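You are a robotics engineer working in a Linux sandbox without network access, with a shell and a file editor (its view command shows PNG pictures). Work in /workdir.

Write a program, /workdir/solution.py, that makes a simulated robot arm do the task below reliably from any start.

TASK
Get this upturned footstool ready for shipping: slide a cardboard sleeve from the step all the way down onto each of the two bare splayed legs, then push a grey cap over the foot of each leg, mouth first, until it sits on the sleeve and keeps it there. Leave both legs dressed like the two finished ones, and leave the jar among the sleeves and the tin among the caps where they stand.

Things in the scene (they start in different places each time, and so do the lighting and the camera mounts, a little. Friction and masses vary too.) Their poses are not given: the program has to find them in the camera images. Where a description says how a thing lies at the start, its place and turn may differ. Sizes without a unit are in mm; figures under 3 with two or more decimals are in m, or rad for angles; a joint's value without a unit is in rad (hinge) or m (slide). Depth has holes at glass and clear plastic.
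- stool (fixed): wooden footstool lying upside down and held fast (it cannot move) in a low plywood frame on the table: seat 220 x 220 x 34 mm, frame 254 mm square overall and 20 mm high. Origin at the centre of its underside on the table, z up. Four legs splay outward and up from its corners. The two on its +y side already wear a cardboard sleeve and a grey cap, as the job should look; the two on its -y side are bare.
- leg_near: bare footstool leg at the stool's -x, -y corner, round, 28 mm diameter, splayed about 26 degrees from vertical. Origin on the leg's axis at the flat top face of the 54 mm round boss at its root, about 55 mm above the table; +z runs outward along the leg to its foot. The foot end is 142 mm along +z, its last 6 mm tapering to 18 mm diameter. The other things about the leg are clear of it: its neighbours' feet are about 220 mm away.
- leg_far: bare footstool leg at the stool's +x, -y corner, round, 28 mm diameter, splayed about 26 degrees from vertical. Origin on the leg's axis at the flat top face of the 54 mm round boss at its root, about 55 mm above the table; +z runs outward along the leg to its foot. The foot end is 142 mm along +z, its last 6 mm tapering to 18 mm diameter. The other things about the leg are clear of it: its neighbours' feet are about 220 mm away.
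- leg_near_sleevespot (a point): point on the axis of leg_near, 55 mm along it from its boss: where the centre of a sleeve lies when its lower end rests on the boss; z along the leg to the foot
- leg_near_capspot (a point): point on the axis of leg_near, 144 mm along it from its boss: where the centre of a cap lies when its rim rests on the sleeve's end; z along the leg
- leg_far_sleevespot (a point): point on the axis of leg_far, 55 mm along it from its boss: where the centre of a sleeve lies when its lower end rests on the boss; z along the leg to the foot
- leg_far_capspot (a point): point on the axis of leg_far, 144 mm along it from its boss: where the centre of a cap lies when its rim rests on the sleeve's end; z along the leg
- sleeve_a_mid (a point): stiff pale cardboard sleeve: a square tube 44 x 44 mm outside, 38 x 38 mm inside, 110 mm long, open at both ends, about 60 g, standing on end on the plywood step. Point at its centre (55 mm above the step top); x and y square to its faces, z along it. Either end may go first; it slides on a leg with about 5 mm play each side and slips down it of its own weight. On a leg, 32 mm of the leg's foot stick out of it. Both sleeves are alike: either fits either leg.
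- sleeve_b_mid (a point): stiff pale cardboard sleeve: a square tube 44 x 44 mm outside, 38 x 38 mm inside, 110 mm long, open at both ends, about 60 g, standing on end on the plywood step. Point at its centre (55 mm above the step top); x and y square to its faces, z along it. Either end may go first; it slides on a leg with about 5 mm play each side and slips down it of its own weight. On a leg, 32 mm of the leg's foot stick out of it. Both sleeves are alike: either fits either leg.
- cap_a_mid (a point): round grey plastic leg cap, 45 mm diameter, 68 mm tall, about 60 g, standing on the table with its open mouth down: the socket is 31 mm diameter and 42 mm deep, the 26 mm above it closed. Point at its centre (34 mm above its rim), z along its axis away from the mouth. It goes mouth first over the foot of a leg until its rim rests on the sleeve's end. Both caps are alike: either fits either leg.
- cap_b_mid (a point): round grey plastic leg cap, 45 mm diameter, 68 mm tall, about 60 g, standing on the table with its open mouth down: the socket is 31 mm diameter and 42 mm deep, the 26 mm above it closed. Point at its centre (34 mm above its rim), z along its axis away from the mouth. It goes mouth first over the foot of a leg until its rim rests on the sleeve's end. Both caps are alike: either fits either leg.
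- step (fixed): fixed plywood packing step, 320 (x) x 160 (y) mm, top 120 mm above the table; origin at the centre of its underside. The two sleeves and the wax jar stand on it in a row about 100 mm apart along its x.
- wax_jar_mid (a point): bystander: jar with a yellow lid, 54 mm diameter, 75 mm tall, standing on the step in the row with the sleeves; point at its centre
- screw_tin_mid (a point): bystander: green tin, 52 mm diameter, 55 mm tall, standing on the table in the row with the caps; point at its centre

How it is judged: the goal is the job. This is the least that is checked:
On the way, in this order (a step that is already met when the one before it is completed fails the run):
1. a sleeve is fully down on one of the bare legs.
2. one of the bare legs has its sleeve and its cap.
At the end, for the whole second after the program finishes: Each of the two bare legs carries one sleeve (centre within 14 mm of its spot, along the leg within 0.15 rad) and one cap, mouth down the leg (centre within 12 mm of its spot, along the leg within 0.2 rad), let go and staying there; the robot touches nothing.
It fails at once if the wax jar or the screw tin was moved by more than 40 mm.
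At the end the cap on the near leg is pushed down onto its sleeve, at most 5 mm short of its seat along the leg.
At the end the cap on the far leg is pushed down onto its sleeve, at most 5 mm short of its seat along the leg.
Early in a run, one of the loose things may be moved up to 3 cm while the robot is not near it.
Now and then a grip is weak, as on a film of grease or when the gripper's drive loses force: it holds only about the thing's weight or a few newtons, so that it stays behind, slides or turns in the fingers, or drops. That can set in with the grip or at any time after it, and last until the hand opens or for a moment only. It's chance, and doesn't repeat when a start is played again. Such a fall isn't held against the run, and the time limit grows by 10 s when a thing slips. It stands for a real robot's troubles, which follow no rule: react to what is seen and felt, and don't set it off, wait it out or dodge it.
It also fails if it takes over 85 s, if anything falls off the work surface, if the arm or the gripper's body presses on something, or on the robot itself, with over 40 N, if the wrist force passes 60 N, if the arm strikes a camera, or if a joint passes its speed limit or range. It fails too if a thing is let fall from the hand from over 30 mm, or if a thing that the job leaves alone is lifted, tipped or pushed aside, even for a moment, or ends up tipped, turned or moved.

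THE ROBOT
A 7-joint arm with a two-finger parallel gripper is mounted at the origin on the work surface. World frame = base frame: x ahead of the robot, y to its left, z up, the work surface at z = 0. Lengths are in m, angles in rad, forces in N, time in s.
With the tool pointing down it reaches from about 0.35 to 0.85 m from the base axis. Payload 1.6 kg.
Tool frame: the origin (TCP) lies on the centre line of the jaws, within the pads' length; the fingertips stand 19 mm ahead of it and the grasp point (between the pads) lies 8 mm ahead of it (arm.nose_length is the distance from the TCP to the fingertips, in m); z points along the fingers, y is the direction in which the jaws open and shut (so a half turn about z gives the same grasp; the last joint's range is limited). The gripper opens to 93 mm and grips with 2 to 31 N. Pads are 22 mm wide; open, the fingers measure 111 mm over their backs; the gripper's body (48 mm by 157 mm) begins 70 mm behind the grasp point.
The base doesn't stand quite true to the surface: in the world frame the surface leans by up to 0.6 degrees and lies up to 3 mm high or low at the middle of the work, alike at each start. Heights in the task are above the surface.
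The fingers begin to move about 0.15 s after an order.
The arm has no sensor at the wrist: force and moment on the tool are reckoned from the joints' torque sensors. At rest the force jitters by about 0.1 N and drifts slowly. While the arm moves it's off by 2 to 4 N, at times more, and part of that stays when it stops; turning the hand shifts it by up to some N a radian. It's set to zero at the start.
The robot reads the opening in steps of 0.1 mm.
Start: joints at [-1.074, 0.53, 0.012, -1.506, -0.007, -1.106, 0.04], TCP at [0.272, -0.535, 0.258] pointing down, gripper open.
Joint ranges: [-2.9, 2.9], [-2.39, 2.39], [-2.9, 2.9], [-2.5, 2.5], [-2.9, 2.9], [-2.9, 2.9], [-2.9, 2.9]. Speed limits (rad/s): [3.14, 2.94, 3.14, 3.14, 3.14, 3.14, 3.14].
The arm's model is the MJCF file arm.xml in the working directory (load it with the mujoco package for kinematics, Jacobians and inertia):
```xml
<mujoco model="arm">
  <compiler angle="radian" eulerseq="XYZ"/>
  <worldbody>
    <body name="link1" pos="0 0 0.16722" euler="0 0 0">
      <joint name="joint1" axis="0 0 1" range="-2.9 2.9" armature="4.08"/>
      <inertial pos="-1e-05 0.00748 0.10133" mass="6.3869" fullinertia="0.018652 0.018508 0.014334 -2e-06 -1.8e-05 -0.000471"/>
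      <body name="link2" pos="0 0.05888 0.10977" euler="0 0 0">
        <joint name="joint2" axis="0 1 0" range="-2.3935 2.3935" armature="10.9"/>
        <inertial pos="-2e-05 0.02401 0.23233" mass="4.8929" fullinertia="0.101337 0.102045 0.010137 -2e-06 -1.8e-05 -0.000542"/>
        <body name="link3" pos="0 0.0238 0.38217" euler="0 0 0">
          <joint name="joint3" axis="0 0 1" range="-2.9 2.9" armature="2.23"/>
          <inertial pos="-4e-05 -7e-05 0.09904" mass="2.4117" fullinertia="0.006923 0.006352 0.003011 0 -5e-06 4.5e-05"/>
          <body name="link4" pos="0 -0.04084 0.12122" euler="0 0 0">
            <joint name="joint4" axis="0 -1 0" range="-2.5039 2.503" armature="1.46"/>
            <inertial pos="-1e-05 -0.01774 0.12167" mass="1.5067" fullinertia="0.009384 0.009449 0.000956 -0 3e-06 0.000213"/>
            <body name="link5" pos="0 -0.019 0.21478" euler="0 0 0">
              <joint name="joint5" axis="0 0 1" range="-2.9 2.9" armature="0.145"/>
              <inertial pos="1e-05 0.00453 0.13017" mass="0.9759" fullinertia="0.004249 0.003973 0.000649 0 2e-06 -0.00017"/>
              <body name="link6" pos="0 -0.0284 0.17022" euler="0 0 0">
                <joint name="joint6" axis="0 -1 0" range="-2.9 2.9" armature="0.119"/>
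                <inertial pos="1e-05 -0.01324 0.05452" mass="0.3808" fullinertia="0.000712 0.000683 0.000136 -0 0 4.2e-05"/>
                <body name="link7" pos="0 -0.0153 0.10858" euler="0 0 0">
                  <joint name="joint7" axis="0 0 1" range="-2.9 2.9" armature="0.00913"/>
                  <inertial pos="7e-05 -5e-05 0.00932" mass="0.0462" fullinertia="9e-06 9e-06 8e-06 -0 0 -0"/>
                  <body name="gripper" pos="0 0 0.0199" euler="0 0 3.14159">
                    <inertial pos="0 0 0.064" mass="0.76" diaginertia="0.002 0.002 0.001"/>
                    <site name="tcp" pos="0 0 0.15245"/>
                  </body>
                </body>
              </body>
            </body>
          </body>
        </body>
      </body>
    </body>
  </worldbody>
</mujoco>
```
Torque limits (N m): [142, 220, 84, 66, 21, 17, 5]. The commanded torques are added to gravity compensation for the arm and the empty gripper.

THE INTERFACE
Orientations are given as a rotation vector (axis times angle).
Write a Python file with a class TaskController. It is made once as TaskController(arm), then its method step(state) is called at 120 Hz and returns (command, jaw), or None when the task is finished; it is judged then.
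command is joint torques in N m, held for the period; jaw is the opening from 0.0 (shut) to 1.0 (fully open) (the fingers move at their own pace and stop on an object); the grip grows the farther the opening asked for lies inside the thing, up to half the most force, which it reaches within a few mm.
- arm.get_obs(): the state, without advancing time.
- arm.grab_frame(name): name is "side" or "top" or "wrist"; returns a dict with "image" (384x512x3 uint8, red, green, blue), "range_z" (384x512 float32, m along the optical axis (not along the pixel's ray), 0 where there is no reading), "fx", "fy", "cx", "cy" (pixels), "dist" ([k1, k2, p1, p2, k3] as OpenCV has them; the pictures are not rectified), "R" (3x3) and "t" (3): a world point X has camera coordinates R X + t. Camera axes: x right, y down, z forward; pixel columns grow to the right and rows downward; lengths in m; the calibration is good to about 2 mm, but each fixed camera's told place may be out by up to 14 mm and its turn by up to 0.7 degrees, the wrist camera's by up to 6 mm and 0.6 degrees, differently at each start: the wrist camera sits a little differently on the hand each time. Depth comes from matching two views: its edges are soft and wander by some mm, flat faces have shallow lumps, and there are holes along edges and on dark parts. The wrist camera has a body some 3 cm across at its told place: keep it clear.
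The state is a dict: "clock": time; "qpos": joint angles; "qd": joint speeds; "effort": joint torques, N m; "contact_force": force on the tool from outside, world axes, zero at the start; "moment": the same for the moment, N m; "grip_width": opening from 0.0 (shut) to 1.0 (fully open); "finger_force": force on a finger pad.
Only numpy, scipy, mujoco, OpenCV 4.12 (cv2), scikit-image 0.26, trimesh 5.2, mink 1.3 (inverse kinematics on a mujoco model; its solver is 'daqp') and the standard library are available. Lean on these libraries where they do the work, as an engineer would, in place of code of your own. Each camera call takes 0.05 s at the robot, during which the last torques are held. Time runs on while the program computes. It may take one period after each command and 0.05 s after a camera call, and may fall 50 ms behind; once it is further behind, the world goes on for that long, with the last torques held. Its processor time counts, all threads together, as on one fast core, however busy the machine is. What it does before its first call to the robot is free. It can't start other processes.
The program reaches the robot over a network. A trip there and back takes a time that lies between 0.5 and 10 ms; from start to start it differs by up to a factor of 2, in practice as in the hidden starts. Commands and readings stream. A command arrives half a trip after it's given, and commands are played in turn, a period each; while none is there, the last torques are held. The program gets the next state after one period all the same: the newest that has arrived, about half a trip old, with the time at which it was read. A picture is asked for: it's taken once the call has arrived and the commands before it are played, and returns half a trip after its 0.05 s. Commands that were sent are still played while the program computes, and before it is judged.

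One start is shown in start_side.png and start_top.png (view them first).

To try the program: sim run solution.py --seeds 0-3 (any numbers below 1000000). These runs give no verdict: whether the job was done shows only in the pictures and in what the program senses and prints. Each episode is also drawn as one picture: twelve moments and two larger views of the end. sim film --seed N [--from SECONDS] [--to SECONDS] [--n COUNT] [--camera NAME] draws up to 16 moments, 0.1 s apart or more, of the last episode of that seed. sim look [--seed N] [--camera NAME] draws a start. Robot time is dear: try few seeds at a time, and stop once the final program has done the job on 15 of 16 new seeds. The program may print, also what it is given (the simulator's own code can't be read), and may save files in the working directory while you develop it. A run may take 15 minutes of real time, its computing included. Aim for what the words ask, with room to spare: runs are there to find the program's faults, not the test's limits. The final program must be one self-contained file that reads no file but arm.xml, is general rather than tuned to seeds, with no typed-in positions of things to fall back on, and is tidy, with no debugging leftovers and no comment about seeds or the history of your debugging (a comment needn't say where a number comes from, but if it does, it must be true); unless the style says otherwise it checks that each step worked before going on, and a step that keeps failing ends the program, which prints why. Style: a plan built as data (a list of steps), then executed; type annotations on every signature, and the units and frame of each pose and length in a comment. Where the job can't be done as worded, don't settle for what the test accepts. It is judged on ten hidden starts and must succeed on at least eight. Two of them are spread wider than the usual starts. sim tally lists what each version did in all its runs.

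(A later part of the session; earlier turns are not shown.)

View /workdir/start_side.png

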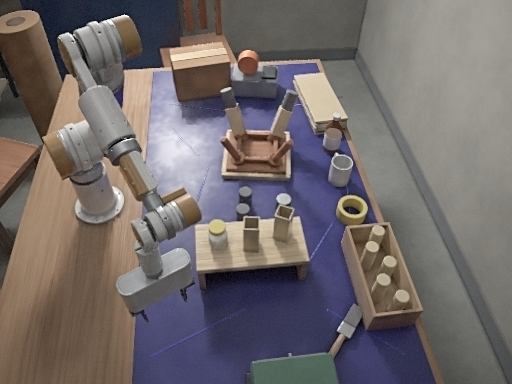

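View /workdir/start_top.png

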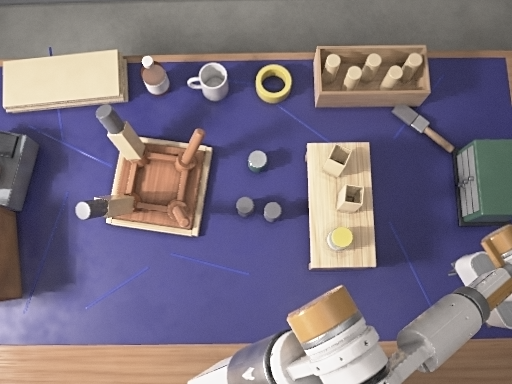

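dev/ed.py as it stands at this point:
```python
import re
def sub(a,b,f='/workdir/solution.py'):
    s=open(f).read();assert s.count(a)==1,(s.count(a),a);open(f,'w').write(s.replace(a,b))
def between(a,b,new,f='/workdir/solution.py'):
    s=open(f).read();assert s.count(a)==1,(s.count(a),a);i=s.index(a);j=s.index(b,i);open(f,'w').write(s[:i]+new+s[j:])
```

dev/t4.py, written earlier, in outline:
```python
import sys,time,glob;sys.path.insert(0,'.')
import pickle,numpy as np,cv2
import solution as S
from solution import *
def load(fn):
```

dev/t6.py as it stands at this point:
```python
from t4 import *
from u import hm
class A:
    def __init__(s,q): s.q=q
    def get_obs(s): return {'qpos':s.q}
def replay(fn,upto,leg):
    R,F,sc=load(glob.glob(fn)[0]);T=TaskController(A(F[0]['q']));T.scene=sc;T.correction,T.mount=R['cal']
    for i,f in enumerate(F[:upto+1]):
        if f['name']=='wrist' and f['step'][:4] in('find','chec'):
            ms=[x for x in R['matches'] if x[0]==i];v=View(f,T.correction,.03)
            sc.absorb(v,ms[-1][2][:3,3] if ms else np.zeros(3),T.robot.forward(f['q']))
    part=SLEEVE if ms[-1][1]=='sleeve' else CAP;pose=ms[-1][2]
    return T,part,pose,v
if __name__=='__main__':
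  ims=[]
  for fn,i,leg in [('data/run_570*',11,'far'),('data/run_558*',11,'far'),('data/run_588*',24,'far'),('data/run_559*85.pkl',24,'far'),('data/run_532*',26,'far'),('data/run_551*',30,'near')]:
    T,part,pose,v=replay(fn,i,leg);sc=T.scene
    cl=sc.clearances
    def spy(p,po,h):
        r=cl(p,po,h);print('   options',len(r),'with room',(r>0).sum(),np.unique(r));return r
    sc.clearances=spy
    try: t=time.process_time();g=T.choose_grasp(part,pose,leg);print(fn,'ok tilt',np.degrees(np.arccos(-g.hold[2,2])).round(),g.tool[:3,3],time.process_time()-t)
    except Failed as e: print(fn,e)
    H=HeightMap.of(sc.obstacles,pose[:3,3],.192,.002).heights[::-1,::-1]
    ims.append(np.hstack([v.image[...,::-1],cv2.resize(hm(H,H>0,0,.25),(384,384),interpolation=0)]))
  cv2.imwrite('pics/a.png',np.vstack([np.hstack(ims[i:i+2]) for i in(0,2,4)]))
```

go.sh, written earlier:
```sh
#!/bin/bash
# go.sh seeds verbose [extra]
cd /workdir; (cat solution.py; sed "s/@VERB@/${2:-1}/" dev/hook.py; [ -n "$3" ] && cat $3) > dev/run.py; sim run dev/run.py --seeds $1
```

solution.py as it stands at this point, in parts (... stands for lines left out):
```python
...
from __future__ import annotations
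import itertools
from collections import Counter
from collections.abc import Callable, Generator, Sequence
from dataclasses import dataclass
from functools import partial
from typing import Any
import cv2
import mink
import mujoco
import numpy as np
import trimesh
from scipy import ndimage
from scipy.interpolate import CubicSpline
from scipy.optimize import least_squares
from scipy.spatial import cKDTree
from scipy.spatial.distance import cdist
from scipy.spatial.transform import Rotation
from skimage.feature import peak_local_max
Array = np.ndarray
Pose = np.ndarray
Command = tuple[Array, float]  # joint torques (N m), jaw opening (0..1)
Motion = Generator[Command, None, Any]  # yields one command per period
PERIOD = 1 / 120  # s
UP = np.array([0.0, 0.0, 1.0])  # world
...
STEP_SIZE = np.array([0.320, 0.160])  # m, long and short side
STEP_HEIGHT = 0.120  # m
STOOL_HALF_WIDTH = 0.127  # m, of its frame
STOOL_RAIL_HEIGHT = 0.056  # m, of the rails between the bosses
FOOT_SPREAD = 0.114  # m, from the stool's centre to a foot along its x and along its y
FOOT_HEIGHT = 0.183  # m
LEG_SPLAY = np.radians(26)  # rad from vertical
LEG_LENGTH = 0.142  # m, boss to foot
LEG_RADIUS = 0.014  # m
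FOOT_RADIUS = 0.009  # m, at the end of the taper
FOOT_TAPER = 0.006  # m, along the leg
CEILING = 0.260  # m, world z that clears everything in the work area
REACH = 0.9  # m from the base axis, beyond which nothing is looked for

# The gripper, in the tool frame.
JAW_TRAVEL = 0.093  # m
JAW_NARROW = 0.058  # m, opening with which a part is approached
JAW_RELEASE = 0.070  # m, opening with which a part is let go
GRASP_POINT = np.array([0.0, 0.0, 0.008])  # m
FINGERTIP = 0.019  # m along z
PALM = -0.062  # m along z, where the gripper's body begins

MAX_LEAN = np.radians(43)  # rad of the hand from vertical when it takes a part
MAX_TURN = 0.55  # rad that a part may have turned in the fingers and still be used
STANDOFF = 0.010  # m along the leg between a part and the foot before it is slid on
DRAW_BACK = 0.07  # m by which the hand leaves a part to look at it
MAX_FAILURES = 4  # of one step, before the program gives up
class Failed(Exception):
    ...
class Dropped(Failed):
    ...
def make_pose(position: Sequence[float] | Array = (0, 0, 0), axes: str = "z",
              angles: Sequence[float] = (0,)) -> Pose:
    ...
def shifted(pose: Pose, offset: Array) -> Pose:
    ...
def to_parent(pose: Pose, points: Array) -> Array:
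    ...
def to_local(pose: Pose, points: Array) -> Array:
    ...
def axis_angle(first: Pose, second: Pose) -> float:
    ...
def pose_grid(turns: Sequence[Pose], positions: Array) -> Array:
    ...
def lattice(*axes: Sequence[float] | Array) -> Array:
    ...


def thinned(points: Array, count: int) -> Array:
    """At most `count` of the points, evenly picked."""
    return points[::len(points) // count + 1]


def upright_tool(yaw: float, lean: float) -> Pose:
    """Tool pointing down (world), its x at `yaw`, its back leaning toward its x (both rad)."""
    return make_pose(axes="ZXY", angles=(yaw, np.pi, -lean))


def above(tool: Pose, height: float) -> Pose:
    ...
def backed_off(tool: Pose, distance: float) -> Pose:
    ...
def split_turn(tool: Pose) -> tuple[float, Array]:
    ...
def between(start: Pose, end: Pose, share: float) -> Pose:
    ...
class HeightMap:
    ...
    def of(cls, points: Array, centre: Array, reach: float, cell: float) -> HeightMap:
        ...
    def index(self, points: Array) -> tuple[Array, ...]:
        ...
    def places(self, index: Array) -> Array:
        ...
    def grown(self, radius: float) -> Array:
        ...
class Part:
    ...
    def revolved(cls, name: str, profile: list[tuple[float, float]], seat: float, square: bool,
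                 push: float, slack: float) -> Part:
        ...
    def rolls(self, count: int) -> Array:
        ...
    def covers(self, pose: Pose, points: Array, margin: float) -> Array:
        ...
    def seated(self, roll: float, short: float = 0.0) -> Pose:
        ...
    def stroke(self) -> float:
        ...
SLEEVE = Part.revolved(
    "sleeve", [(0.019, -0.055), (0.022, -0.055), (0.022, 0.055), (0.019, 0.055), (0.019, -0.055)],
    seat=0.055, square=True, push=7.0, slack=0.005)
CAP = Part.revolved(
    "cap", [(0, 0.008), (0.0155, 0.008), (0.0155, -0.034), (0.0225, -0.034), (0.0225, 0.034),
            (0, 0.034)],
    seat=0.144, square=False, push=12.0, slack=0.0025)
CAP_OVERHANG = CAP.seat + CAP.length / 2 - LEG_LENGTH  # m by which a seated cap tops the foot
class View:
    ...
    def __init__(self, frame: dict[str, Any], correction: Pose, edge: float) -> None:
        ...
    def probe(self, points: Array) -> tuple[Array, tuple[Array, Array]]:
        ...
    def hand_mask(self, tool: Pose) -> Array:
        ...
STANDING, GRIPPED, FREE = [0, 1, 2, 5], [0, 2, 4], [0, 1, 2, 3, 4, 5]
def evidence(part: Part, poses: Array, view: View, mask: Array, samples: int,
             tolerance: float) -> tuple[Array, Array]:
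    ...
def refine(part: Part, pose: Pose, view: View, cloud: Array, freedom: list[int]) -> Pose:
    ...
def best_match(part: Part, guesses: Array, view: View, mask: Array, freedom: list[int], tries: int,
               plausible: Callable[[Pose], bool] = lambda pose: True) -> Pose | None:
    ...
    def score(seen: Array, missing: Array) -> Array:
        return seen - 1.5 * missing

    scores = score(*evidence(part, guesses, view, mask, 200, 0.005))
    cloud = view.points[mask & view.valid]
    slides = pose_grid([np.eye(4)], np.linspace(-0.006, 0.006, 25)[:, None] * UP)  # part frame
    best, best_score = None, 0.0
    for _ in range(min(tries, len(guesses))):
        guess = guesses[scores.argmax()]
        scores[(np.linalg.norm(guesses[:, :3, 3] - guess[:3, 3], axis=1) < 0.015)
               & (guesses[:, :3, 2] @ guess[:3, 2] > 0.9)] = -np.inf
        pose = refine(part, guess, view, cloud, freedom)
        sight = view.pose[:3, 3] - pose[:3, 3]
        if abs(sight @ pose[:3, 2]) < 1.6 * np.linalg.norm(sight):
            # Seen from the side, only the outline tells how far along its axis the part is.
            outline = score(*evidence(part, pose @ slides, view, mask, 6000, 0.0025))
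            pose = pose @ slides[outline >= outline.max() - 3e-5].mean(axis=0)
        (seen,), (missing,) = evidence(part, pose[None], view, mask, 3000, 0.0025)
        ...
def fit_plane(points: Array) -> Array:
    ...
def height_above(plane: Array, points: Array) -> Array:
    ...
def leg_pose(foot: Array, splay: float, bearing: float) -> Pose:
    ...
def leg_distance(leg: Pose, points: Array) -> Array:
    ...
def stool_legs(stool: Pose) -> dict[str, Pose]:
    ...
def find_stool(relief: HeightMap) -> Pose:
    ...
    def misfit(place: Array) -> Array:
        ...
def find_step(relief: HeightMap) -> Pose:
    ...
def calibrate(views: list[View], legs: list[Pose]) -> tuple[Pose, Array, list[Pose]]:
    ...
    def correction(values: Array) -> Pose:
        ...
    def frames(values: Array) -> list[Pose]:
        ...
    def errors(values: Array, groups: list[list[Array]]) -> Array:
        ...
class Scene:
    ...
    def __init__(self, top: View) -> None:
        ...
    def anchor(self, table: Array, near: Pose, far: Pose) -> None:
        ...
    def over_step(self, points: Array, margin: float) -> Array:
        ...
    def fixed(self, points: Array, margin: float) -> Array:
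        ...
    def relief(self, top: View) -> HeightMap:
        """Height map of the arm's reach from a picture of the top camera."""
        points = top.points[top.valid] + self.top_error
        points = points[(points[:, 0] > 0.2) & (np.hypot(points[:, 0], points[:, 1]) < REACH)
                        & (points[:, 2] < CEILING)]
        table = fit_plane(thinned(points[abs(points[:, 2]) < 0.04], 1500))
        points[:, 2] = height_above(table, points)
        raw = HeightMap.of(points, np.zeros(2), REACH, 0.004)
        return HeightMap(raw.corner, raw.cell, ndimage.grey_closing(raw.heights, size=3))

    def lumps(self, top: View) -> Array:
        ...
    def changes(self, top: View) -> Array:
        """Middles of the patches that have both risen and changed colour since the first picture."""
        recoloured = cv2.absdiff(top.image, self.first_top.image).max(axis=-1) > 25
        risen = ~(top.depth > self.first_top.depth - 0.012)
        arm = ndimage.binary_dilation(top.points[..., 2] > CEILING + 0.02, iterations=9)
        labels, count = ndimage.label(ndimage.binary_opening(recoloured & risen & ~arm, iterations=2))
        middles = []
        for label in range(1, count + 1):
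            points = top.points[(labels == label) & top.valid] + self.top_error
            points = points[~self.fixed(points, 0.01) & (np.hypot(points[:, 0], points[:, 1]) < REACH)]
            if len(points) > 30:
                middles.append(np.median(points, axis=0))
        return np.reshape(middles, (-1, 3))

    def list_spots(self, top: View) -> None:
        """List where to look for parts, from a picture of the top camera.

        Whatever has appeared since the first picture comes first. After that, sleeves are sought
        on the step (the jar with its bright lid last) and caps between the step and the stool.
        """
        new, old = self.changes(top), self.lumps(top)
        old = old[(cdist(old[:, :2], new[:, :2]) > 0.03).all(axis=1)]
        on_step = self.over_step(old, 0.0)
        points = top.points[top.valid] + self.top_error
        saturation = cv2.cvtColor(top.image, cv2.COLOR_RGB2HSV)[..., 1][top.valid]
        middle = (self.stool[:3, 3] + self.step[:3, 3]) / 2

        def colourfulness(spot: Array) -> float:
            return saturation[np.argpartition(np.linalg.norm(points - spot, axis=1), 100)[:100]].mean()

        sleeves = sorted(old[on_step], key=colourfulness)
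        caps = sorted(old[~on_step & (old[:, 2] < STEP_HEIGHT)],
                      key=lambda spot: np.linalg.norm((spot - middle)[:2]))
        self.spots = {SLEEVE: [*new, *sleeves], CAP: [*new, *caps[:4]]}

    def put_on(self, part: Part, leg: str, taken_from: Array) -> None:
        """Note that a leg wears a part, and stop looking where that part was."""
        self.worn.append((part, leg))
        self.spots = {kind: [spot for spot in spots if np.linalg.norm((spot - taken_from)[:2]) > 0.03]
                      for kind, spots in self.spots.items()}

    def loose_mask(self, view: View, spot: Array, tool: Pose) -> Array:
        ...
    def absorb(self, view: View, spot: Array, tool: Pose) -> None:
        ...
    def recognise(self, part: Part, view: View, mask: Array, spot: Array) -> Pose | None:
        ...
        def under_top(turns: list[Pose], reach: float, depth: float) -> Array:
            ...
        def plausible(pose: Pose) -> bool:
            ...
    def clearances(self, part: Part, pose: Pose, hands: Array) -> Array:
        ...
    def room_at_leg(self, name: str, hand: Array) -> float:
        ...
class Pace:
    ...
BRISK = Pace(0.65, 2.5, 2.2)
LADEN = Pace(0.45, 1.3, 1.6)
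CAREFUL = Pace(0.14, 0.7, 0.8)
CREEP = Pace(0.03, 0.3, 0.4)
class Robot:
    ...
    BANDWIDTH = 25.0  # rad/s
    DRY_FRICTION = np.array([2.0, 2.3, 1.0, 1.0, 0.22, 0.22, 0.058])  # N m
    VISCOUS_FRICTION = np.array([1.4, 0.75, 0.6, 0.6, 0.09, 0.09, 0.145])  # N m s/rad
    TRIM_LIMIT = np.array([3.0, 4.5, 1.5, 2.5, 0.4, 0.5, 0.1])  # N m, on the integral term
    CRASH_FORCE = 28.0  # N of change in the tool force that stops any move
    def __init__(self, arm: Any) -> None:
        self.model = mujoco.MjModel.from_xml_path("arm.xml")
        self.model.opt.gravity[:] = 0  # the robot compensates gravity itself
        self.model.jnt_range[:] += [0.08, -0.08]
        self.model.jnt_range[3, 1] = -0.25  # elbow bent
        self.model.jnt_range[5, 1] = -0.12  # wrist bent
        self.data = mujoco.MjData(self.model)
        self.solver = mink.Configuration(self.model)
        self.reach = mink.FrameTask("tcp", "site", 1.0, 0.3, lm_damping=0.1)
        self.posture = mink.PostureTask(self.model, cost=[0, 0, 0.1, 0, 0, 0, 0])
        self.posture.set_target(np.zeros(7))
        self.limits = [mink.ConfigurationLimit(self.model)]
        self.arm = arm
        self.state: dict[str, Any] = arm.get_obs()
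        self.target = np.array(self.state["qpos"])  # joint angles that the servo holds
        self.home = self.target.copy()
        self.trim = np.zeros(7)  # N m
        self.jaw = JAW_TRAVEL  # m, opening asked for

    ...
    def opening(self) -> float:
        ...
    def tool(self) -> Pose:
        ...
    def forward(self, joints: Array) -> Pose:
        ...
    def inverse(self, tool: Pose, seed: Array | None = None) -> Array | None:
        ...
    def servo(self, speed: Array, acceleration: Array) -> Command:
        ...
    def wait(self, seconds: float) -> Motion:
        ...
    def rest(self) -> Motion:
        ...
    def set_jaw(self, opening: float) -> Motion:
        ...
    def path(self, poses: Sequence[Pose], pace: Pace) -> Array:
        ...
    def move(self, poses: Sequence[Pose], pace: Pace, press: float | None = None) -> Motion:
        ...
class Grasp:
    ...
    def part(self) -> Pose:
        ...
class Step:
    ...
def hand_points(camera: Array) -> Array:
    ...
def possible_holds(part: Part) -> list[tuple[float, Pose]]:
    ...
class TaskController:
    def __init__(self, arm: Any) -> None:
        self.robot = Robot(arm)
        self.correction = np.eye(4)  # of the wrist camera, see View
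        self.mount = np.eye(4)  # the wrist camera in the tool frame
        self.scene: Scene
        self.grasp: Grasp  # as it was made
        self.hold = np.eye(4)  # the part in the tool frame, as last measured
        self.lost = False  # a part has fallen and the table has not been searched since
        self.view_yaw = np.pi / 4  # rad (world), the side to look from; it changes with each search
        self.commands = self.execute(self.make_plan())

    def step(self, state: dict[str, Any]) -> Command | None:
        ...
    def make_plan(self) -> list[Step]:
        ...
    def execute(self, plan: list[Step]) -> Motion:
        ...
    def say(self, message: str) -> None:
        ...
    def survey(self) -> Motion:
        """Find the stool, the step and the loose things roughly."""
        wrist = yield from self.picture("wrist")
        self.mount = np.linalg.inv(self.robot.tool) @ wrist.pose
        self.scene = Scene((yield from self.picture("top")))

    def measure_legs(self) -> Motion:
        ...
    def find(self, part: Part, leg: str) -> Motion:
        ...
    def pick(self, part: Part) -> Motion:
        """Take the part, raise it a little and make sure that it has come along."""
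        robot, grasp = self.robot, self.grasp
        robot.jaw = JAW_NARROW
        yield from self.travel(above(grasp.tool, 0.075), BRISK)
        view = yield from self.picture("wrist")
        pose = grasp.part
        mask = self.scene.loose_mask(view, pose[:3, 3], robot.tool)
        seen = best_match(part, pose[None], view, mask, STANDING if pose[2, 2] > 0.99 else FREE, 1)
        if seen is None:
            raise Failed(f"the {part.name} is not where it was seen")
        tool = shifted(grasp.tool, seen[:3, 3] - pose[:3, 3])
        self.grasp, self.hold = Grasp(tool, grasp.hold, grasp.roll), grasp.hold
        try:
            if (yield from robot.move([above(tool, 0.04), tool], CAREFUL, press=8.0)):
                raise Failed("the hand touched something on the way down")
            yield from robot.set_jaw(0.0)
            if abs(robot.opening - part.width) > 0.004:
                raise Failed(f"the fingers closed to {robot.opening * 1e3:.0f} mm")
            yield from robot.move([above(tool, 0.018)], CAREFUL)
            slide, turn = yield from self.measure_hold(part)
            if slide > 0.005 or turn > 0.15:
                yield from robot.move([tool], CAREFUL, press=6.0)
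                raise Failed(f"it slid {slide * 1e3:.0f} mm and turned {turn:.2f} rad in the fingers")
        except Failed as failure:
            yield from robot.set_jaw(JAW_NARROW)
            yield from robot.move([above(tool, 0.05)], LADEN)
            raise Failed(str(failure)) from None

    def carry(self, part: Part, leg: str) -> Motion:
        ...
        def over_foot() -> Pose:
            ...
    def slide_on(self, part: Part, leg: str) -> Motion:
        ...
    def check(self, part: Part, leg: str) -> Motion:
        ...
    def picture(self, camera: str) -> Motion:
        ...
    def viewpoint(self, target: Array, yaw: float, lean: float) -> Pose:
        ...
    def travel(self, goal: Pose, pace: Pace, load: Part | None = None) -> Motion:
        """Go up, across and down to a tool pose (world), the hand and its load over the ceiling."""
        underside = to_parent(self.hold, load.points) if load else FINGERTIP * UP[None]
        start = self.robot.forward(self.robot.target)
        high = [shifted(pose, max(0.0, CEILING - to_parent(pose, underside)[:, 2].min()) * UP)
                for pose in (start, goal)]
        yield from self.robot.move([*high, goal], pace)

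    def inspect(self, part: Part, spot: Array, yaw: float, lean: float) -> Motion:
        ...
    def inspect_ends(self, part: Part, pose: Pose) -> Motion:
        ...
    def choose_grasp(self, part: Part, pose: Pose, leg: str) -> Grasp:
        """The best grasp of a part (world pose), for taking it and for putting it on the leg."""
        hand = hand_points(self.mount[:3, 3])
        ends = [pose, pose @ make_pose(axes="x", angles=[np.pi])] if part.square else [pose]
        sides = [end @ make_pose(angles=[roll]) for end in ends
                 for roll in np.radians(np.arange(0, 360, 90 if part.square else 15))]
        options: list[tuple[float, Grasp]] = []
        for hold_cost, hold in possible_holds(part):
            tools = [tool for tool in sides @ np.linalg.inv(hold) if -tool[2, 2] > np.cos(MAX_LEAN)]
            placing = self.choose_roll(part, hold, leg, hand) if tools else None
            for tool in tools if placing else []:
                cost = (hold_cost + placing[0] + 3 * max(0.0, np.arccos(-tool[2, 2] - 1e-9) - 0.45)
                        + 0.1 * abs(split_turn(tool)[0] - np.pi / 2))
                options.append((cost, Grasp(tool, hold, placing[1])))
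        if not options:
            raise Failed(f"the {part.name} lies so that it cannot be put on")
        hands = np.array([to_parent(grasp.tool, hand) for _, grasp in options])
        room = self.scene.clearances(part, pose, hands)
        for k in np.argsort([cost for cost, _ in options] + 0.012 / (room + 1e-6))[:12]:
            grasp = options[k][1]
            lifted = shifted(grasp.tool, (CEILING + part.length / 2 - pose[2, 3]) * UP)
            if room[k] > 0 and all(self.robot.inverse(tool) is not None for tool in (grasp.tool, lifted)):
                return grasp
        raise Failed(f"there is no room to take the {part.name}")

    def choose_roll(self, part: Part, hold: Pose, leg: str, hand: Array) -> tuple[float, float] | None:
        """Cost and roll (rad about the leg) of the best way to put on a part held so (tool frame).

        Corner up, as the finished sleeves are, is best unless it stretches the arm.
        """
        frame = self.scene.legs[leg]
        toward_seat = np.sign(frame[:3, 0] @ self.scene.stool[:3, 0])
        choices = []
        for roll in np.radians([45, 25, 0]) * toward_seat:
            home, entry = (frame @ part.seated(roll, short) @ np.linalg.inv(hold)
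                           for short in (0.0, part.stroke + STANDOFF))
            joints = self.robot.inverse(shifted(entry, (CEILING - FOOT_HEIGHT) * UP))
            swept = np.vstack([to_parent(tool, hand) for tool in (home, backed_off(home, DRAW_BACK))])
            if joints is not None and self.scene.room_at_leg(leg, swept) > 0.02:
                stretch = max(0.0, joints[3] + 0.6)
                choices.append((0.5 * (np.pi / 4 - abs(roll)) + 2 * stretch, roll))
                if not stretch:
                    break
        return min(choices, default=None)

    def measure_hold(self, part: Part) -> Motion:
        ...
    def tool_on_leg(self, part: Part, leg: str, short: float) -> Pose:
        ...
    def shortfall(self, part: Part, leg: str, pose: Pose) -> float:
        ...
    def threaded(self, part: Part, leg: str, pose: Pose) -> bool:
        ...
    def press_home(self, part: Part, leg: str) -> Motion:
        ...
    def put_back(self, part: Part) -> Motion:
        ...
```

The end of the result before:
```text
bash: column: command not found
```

```bash
cd /workdir; paste /tmp/a.txt <(sed 's/.*\[/[/' /tmp/b.txt)
```

```text
data/run_536_14226_15069.pkl	data/run_536_14226_15069.pkl
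  hold 7 sleeve 20 old 32.8 [32.932 32.772 29.269]	[32.832 32.772 32.769]
  hold 14 sleeve 62 old 31.7 [31.623 31.684 31.679]	[31.623 31.684 31.679]
  hold 15 sleeve 62 old 31.9 [31.91  31.679 31.956]	[31.91  31.679 31.956]
  hold 16 sleeve 62 old 32.3 [31.956 32.229 32.034]	[31.956 32.229 32.034]
  check 17 sleeve [-4.413 -0.373 -1.702]	[-4.413 -0.373 -1.702]
  hold 20 sleeve 20 old 32.6 [32.657 32.646 32.645]	[32.407 32.396 32.395]
  hold 21 sleeve 20 old 32.7 [32.518 32.517 28.307]	[31.768 31.767 32.307]
  hold 22 sleeve 20 old 32.8 [32.31  32.31  32.283]	[32.06  32.06  32.033]
  check 23 sleeve [-5.834 -0.347 -0.789]	[-5.836 -0.346 -1.289]
  hold 26 cap 20 old 11.8 [11.834 11.822 11.822]	[12.334 12.572 12.572]
  hold 27 cap 19 old 11.8 [11.789 11.789 11.789]	[12.289 12.289 12.289]
  hold 28 cap 20 old 11.9 [11.841 11.855 11.855]	[12.341 12.105 12.105]
  check 29 cap [-0.786  0.684 -0.293]	[-0.787  0.682 -0.543]
  hold 32 cap 20 old 11.9 [11.943 11.943 11.943]	[12.693 12.693 12.693]
  hold 33 cap 20 old 11.8 [11.861 11.861 11.861]	[12.361 12.361 12.361]
  hold 34 cap 20 old 12.0 [11.925 11.961 11.953]	[12.175 12.211 12.203]
  check 35 cap [-1.588 -0.52  -0.181]	[-1.569 -0.479 -0.441]
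data/run_601_14222_15073.pkl	data/run_601_14222_15073.pkl
  hold 7 sleeve 20 old 33.1 [33.176 33.097 33.097]	[32.926 32.497 32.497]
  hold 13 sleeve 31 old 33.4 [33.366 33.36  33.351]	[33.2   33.11  33.101]
  hold 14 sleeve 26 old 28.4 [32.78  28.429 26.891]	[33.78  33.679 31.391]
  hold 15 sleeve 26 old 33.3 [32.85  32.85  32.849]	[31.707 31.707 31.706]
  hold 16 sleeve 26 old 32.6 [32.765 32.621 32.139]	[32.348 32.288 32.305]
  hold 17 sleeve 26 old 32.6 [32.877 32.583 32.583]	[32.306 32.583 32.583]
  check 18 sleeve [-4.615  1.674 -1.496]	[-4.584  1.72  -3.746]
  hold 22 sleeve 20 old 32.8 [33.216 32.757 32.757]	[31.966 32.382 32.382]
  hold 23 sleeve 20 old 32.8 [32.826 32.826 32.853]	[32.909 32.909 32.853]
  hold 24 sleeve 20 old 33.0 [33.045 32.952 33.006]	[32.745 32.702 32.756]
  check 25 sleeve [-5.9   -0.579 -1.026]	[-5.899 -0.579 -1.276]
  hold 28 cap 20 old 12.6 [12.563 12.61  12.609]	[13.563 13.36  13.359]
  hold 29 cap 20 old 12.6 [12.578 12.574 12.574]	[13.328 13.324 13.324]
  hold 30 cap 20 old 12.5 [12.579 12.626 12.626]	[13.079 12.876 12.876]
  check 31 cap [-1.821  0.662 -0.277]	[-1.821  0.662 -0.277]
  hold 34 cap 20 old 12.6 [12.546 12.567 12.567]	[12.796 13.067 13.067]
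  hold 35 cap 19 old 12.5 [12.49 12.49 12.49]	[12.99 12.99 12.99]
  hold 36 cap 20 old 12.5 [12.53  12.516 12.516]	[12.78  12.766 12.766]
  check 37 cap [-2.615  0.077 -0.697]	[-2.593  0.078 -0.946]
```

```bash
cd /workdir; cat > dev/e7.py <<'E'
from ed import *
between('''        sight = view.pose[:3, 3] - pose[:3, 3]
''','''        (seen,), (missing,)''','''        # The walls say nothing of how far along its axis the part is, but its outline does.
        outline = score(*evidence(part, pose @ slides, view, mask, 6000, 0.0025))
        pose = pose @ slides[outline >= outline.max() - 3e-5].mean(axis=0)
''')
sub('''REACH = 0.9  # m from the base axis, beyond which nothing is looked for
''','''REACH = (0.27, 0.9)  # m from the base axis, between which things are looked for
''')
sub('''        points = points[(points[:, 0] > 0.2) & (np.hypot(points[:, 0], points[:, 1]) < REACH)
                        & (points[:, 2] < CEILING)]
''','''        points = points[within_reach(points) & (points[:, 2] < CEILING)]
''')
sub("np.zeros(2), REACH, 0.004","np.zeros(2), REACH[1], 0.004")
sub("~self.fixed(points, 0.01) & (np.hypot(points[:, 0], points[:, 1]) < REACH)]","within_reach(points) & ~self.fixed(points, 0.01)]")
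sub('''def upright_tool(''','''def within_reach(points: Array) -> Array:
    """Which world points (m) lie ahead of the robot at a distance at which it can work."""
    distance = np.hypot(points[:, 0], points[:, 1])
    return (points[:, 0] > 0.15) & (distance > REACH[0]) & (distance < REACH[1])


def upright_tool(''')
between('''        sleeves = sorted(old[on_step]''','''    def put_on(''','''        sleeves = sorted(old[on_step], key=colourfulness)
        aside = np.linalg.norm((old - middle)[:, :2], axis=1)
        caps = [old[k] for k in np.argsort(aside) if not on_step[k] and aside[k] < 0.26]
        self.spots = {SLEEVE: [*new, *sleeves], CAP: [*new, *caps]}

''')
E
python dev/e7.py; rm data/run_*; time dev/go.sh 16-23 0 | grep -v "cal \[" | cut -c1-150
```

```text
seed 16: ran (56.04 s, 0.89 s of it while the program computed)
  peaks (forces smoothed over 0.04 s; joint_speed as a share of its limit): {'wrist_N': 13.04, 'joint_speed': 0.7}
  printed:
      6.2 s  legs [0.4639 0.0943 0.1819] [0.692  0.0822 0.1815] d 0.2284 splay [0.4467 0.4538] ang 0.6306
     17.9 s  the sleeve is on the far leg, -1.1 mm from its seat and 0.03 rad off the leg's axis
     30.4 s  the sleeve is on the near leg, -1.3 mm from its seat and 0.00 rad off the leg's axis
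     42.0 s  the cap is on the far leg, -0.2 mm from its seat and 0.01 rad off the leg's axis
     54.5 s  the cap is on the near leg, -0.5 mm from its seat and 0.06 rad off the leg's axis
     54.6 s  both legs are dressed
    /workdir/data/run_584_21371_15204.pkl
seed 17: ran (54.27 s, 0.62 s of it while the program computed)
  peaks (forces smoothed over 0.04 s; joint_speed as a share of its limit): {'wrist_N': 13.58, 'joint_speed': 0.7}
  printed:
      6.2 s  legs [0.4457 0.0945 0.1825] [0.6739 0.0841 0.1818] d 0.2284 splay [0.4477 0.4536] ang 0.6307
     17.5 s  the sleeve is on the far leg, -2.3 mm from its seat and 0.01 rad off the leg's axis
     29.7 s  the sleeve is on the near leg, -0.9 mm from its seat and 0.01 rad off the leg's axis
     40.8 s  the cap is on the far leg, 0.3 mm from its seat and 0.01 rad off the leg's axis
     52.7 s  the cap is on the near leg, -0.1 mm from its seat and 0.08 rad off the leg's axis
     52.8 s  both legs are dressed
    /workdir/data/run_565_21372_15204.pkl
seed 18: ran (54.33 s, 0.46 s of it while the program computed)
  peaks (forces smoothed over 0.04 s; joint_speed as a share of its limit): {'wrist_N': 13.18, 'joint_speed': 0.7}
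  printed:
      6.3 s  legs [0.4605 0.1414 0.1817] [0.6871 0.1072 0.1814] d 0.2292 splay [0.448  0.4497] ang 0.6278
     18.1 s  the sleeve is on the far leg, -2.1 mm from its seat and 0.03 rad off the leg's axis
     29.8 s  the sleeve is on the near leg, -0.8 mm from its seat and 0.01 rad off the leg's axis
     42.7 s  the cap is on the far leg, -0.9 mm from its seat and 0.01 rad off the leg's axis
     52.9 s  the cap is on the near leg, -0.5 mm from its seat and 0.07 rad off the leg's axis
     52.9 s  both legs are dressed
    /workdir/data/run_591_21373_15205.pkl
seed 19: ran (54.08 s, 0.42 s of it while the program computed)
  peaks (forces smoothed over 0.04 s; joint_speed as a share of its limit): {'wrist_N': 12.21, 'joint_speed': 0.7}
  printed:
      6.2 s  legs [0.4394 0.0787 0.1823] [0.665  0.0429 0.1816] d 0.2284 splay [0.448  0.4502] ang 0.6340
     18.6 s  the sleeve is on the far leg, -1.3 mm from its seat and 0.03 rad off the leg's axis
     30.8 s  the sleeve is on the near leg, -1.6 mm from its seat and 0.02 rad off the leg's axis
     41.3 s  the cap is on the far leg, -0.3 mm from its seat and 0.07 rad off the leg's axis
     52.6 s  the cap is on the near leg, -0.5 mm from its seat and 0.08 rad off the leg's axis
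     52.7 s  both legs are dressed
    /workdir/data/run_570_21374_15206.pkl
seed 20: ran (57.85 s, 0.49 s of it while the program computed)
  peaks (forces smoothed over 0.04 s; joint_speed as a share of its limit): {'wrist_N': 12.79, 'joint_speed': 0.7}
  printed:
      6.2 s  legs [0.4299 0.0717 0.1826] [0.6579 0.0736 0.182 ] d 0.2281 splay [0.4506 0.4518] ang 0.6314
     18.0 s  the sleeve is on the far leg, 1.0 mm from its seat and 0.04 rad off the leg's axis
     23.9 s  pick the sleeve for the near leg: it slid 6 mm and turned 0.01 rad in the fingers
     36.0 s  the sleeve is on the near leg, -2.3 mm from its seat and 0.02 rad off the leg's axis
     46.7 s  the cap is on the far leg, -0.5 mm from its seat and 0.07 rad off the leg's axis
     56.4 s  the cap is on the near leg, -0.3 mm from its seat and 0.09 rad off the leg's axis
     56.4 s  both legs are dressed
    /workdir/data/run_543_26441_15273.pkl
seed 21: ran (59.12 s, 0.47 s of it while the program computed)
  peaks (forces smoothed over 0.04 s; joint_speed as a share of its limit): {'wrist_N': 16.72, 'joint_speed': 0.7}
  printed:
      6.3 s  legs [0.4283 0.162  0.1821] [0.6551 0.1284 0.1816] d 0.2292 splay [0.4462 0.4526] ang 0.6265
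     19.5 s  the sleeve is on the far leg, -1.4 mm from its seat and 0.05 rad off the leg's axis
     27.7 s  the sleeve slid 3 mm and turned 0.17 rad
     28.8 s  the sleeve slid 1 mm and turned 0.08 rad
     36.3 s  the sleeve is on the near leg, -1.7 mm from its seat and 0.01 rad off the leg's axis
     47.3 s  the cap is on the far leg, -0.0 mm from its seat and 0.07 rad off the leg's axis
     57.6 s  the cap is on the near leg, -0.6 mm from its seat and 0.03 rad off the leg's axis
     57.7 s  both legs are dressed
    /workdir/data/run_558_26444_15280.pkl
seed 22: ran (52.37 s, 0.48 s of it while the program computed)
  peaks (forces smoothed over 0.04 s; joint_speed as a share of its limit): {'wrist_N': 12.64, 'joint_speed': 0.7}
  printed:
      6.3 s  legs [0.4747 0.106  0.1821] [0.7032 0.1187 0.1815] d 0.2288 splay [0.4487 0.4542] ang 0.6295
     17.7 s  the sleeve is on the far leg, -2.2 mm from its seat and 0.01 rad off the leg's axis
     29.0 s  the sleeve is on the near leg, -1.5 mm from its seat and 0.01 rad off the leg's axis
     39.9 s  the cap is on the far leg, -0.8 mm from its seat and 0.00 rad off the leg's axis
     50.9 s  the cap is on the near leg, -0.6 mm from its seat and 0.09 rad off the leg's axis
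     51.0 s  both legs are dressed
    /workdir/data/run_583_26447_15265.pkl
seed 23: ran (55.43 s, 0.67 s of it while the program computed)
  peaks (forces smoothed over 0.04 s; joint_speed as a share of its limit): {'wrist_N': 12.2, 'joint_speed': 0.7}
  printed:
      6.3 s  legs [0.4476 0.1538 0.1822] [0.675  0.122  0.1816] d 0.2296 splay [0.4501 0.4536] ang 0.6382
     18.6 s  the sleeve is on the far leg, -1.6 mm from its seat and 0.01 rad off the leg's axis
     30.3 s  the sleeve is on the near leg, -1.3 mm from its seat and 0.01 rad off the leg's axis
     37.9 s  the cap slid 5 mm and turned 0.01 rad
     41.4 s  the cap is on the far leg, -0.9 mm from its seat and 0.01 rad off the leg's axis
     54.0 s  the cap is on the near leg, -0.5 mm from its seat and 0.09 rad off the leg's axis
     54.0 s  both legs are dressed
    /workdir/data/run_577_26451_15271.pkl
seed 16 drawn, picture: /workdir/pics/film_43_16.png
seed 17 drawn, picture: /workdir/pics/film_43_17.png
seed 18 drawn, picture: /workdir/pics/film_43_18.png
seed 19 drawn, picture: /workdir/pics/film_43_19.png
seed 20 drawn, picture: /workdir/pics/film_43_20.png
seed 21 drawn, picture: /workdir/pics/film_43_21.png
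seed 22 drawn, picture: /workdir/pics/film_43_22.png
seed 23 drawn, picture: /workdir/pics/film_43_23.png
8 run

real	2m24.823s
user	0m0.039s
sys	0m0.009s
```

```bash
cd /workdir; cat > dev/e8.py <<'E'
from ed import *
sub('''        self.model.jnt_range[5, 1] = -0.12  # wrist bent
''','''        self.model.jnt_range[5] = -2.15, -0.12  # wrist bent, the camera clear of the forearm
''')
sub('''        self.mount = np.eye(4)  # the wrist camera in the tool frame
''','''        self.mount = np.eye(4)  # the wrist camera in the tool frame
        self.hand = np.empty((0, 3))  # m, points over the hand and its camera in the tool frame
''')
sub('''        self.scene = Scene((yield''','''        self.hand = hand_points(self.mount[:3, 3])
        self.scene = Scene((yield''')
sub('''        hand = hand_points(self.mount[:3, 3])
        ends''','''        ends''')
sub("self.choose_roll(part, hold, leg, hand)","self.choose_roll(part, hold, leg)")
sub("leg: str, hand: Array) -> tuple[float, float]","leg: str) -> tuple[float, float]")
sub("to_parent(grasp.tool, hand)","to_parent(grasp.tool, self.hand)")
sub("to_parent(tool, hand) for","to_parent(tool, self.hand) for")
sub("            if joints is not None and self.scene.room_at_leg(leg, swept) > 0.02:","""            if (joints is not None and self.scene.room_at_leg(leg, swept) > 0.02
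                    and self.robot.inverse(home, joints) is not None):""")
sub("underside = to_parent(self.hold, load.points) if load else FINGERTIP * UP[None]","outline = np.vstack([self.hand, to_parent(self.hold, load.points)]) if load else self.hand")
sub("to_parent(pose, underside)","to_parent(pose, outline)")
sub('''            if slide > 0.005 or turn > 0.15:
                yield from robot.move([tool], CAREFUL, press=6.0)
                raise Failed(f"it slid {slide * 1e3:.0f} mm and turned {turn:.2f} rad in the fingers")
''','''            grip = robot.state["finger_force"]
            if slide > 0.004 or turn > 0.15 or grip < FIRM_GRIP:
                yield from robot.move([tool], CAREFUL, press=6.0)
                raise Failed(f"it slid {slide * 1e3:.0f} mm and turned {turn:.2f} rad "
                             f"in a grip of {grip:.0f} N")
''')
sub('''PALM = -0.062''','''FIRM_GRIP = 12.0  # N on a pad, below which a grip counts as weak
PALM = -0.062''')
E
python dev/e8.py
cat > dev/t7.py <<'E'
# kinematic-only stress test on wide synthetic layouts
from t4 import *
from t6 import A
import collections
R,F,sc=load(sorted(glob.glob('data/run_*'))[0]);T=TaskController(A(F[0]['q']));T.scene=sc;T.correction,T.mount=R['cal'];T.hand=hand_points(T.mount[:3,3]);rb=T.robot
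def disc(c,r,z):
    g=lattice(np.arange(-r,r,.003),np.arange(-r,r,.003));g=g[np.linalg.norm(g,axis=1)<r];return np.c_[g+c[:2],np.full(len(g),z)]
legpts=lattice(np.linspace(-.014,.014,7),np.linspace(-.014,.014,7),np.arange(-.142,0,.003))
clock=[0];mx=[0]
def mv(poses,pace,press=None):
    p=rb.path(poses,pace);clock[0]+=len(p)*PERIOD;rb.target=p[-1];rb.state={'qpos':p[-1]};mx[0]=max(mx[0],abs(np.diff(p,axis=0)).max()/PERIOD)
    return iter(())
rb.move=mv
def run(g): 
    for _ in g: pass
rng=np.random.default_rng(int(sys.argv[1]));U=rng.uniform;res=collections.Counter()
for n in range(int(sys.argv[2])):
    sc.stool=make_pose((U(.45,.67),U(.11,.29),0),angles=[U(-.45,.45)]);sc.legs=stool_legs(sc.stool);sc.table=np.zeros(3)
    sc.step=make_pose((U(.43,.62),U(-.43,-.24),0),angles=[U(-.3,.3)])
    row=[to_parent(sc.step,np.array([x+U(-.01,.01),U(-.02,.02),0])) for x in rng.permutation([-.1,0,.1])]
    while True:
        cs=np.c_[U(.36,.74,3),U(-.2,-.0,3),np.zeros(3)]
        if cdist(cs,cs)[np.triu_indices(3,1)].min()>.062 and not sc.over_step(cs,.04).any() and (abs(to_local(sc.stool,cs)[:,:2]).max(1)>.17).all(): break
    fixed=[to_parent(sc.step,lattice(np.arange(-.16,.16,.003),np.arange(-.08,.08,.003),[.12])),disc(row[2],.027,.195),disc(cs[2],.026,.055),to_parent(sc.stool,lattice(np.arange(-.127,.127,.003),np.arange(-.127,.127,.003),[.034]))]+[to_parent(l,legpts) for l in sc.legs.values()]
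    fixed+=[to_parent(sc.legs[k]@p.seated(.78),p.points) for k in sc.legs if 'fin' in k for p in(SLEEVE,CAP)]
    loose=[(SLEEVE,make_pose(r+.175*UP,angles=[U(0,2)])) for r in row[:2]]+[(CAP,make_pose(c+.034*UP)) for c in cs[:2]]
    rb.target=rb.home.copy();clock[0]=0;mx[0]=0;stage='cal';info=[]
    try:
        middle=np.mean([to_parent(sc.legs[k],-.03*UP) for k in('near','far')],axis=0);hd=np.arctan2(sc.stool[1,0],sc.stool[0,0])
        for yaw,lean in np.radians([(-60,15),(90,-15),(90,25)]): run(T.travel(T.viewpoint(middle,hd+yaw,lean),BRISK))
        for leg in('far','near','far','near'):
            sc.obstacles=np.vstack(fixed+[to_parent(p,k.points) for k,p in loose]);part,pose=loose.pop(0);stage=f'{part.name} {leg} look'
            tool=next(t for t in (T.viewpoint(pose[:3,3]+part.length/2*UP,np.pi/4+u,.2) for u in np.radians([0,45,-45,90,-90])) if rb.inverse(t) is not None);run(T.travel(tool,BRISK))
            stage=f'{part.name} {leg} choose';g=T.grasp=T.choose_grasp(part,pose,leg);T.hold=g.hold
            room=sc.clearances(part,pose,to_parent(g.tool,T.hand)[None])[0];res['room',part.name,room]+=1
            stage=f'{part.name} {leg} pick';run(T.travel(above(g.tool,.075),BRISK));mv([above(g.tool,.04),g.tool],CAREFUL);mv([above(g.tool,.018)],CAREFUL)
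            stage=f'{part.name} {leg} carry';run(T.travel(shifted(T.tool_on_leg(part,leg,part.stroke+STANDOFF),.03*UP),LADEN,part))
            stage=f'{part.name} {leg} slide';mv([T.tool_on_leg(part,leg,part.stroke+x) for x in(STANDOFF,-.016)],CAREFUL);mv([T.tool_on_leg(part,leg,.005)],CAREFUL);mv([T.tool_on_leg(part,leg,-.005)],CREEP)
            stage=f'{part.name} {leg} back';mv([backed_off(T.tool_on_leg(part,leg,0),DRAW_BACK)],LADEN)
            fixed.append(to_parent(sc.legs[leg]@part.seated(.78),part.points))
        res['ok']+=1;res['tmax']=max(res['tmax'],round(clock[0],1));res['tsum']+=clock[0];res['vmax']=max(res['vmax'],round(mx[0],2))
    except (Failed,StopIteration) as e:
        print(stage,e,'| stool',sc.stool[:2,3],round(hd,2),'far',sc.legs['far'][:2,3],'near',sc.legs['near'][:2,3],'part',pose[:2,3] if stage!='cal' else '', 'step edge',(abs(to_local(sc.step,pose[:3,3])[1])-.08).round(3) if stage!='cal' else '')
print(sorted(res.items(),key=str))
E
export OMP_NUM_THREADS=1 OPENBLAS_NUM_THREADS=1; for s in 1 2 3 4; do python dev/t7.py $s 40 > /tmp/w$s.txt 2>&1 & done; wait; cat /tmp/w?.txt
```

```text
sleeve near slide cannot reach [0.399 0.106 0.138] | stool [0.4554 0.2312] 0.38 far [0.6034 0.1672] near [0.3914 0.0832] part [ 0.5954 -0.2785] step edge -0.063
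sleeve near slide cannot reach [0.424 0.094 0.138] | stool [0.4956 0.2111] 0.25 far [0.6343 0.1288] near [0.4134 0.0724] part [ 0.6921 -0.2966] step edge -0.067
cap near slide cannot reach [0.367 0.07  0.199] | stool [0.498  0.1732] -0.1 far [0.5996 0.048 ] near [0.3728 0.0717] part [ 0.7042 -0.013 ] step edge 0.288
sleeve near slide cannot reach [0.409 0.083 0.138] | stool [0.4725 0.2043] 0.32 far [0.6166 0.132 ] near [0.4002 0.0602] part [ 0.5167 -0.4164] step edge -0.067
cap near slide cannot reach [0.38  0.075 0.199] | stool [0.5352 0.1402] -0.38 far [ 0.5984 -0.0081] near [0.3869 0.077 ] part [ 0.6607 -0.1385] step edge 0.048
[('ok', 35), ('tmax', 51.8), ('tsum', 1650.5), ('vmax', np.float64(2.2)), (('room', 'cap', np.float64(0.014)), 74), (('room', 'sleeve', np.float64(0.014)), 80)]
[('ok', 40), ('tmax', 52.7), ('tsum', 1887.5333333333335), ('vmax', np.float64(2.2)), (('room', 'cap', np.float64(0.006)), 1), (('room', 'cap', np.float64(0.014)), 79), (('room', 'sleeve', np.float64(0.014)), 80)]
sleeve far choose the sleeve lies so that it cannot be put on | stool [0.6625 0.203 ] 0.39 far [0.8111 0.1403] near [0.5998 0.0545] part [ 0.4906 -0.2791] step edge -0.06
sleeve far choose the sleeve lies so that it cannot be put on | stool [0.6694 0.1807] 0.43 far [0.8208 0.1252] near [0.6139 0.0293] part [ 0.5933 -0.3789] step edge -0.065
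sleeve near slide cannot reach [0.409 0.012 0.138] | stool [0.492 0.121] 0.15 far [0.622  0.0257] near [ 0.3967 -0.009 ] part [ 0.5921 -0.3892] step edge -0.062
[('ok', 37), ('tmax', 51.5), ('tsum', 1734.0083333333337), ('vmax', np.float64(2.2)), (('room', 'cap', np.float64(0.014)), 74), (('room', 'sleeve', np.float64(0.014)), 76)]
sleeve far choose the sleeve lies so that it cannot be put on | stool [0.6575 0.202 ] 0.43 far [0.8085 0.1457] near [0.6012 0.051 ] part [ 0.4529 -0.3134] step edge -0.078
sleeve near slide cannot reach [0.393 0.039 0.137] | stool [0.5048 0.1193] -0.16 far [ 0.5996 -0.0111] near [0.3744 0.0245] part [ 0.4744 -0.2554] step edge -0.078
sleeve far choose the sleeve lies so that it cannot be put on | stool [0.6653 0.1881] 0.25 far [0.804  0.1058] near [0.5831 0.0494] part [ 0.6049 -0.4155] step edge -0.066
sleeve near slide cannot reach [0.392 0.084 0.137] | stool [0.4957 0.1752] -0.06 far [0.603  0.0549] near [0.3754 0.0679] part [ 0.5457 -0.3091] step edge -0.061
sleeve near slide cannot reach [0.394 0.006 0.138] | stool [0.4688 0.1205] 0.22 far [0.6049 0.034 ] near [ 0.3823 -0.0156] part [ 0.5132 -0.3347] step edge -0.077
[('ok', 35), ('tmax', 53.7), ('tsum', 1670.016666666667), ('vmax', np.float64(2.2)), (('room', 'cap', np.float64(0.014)), 70), (('room', 'sleeve', np.float64(0.014)), 76)]
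```

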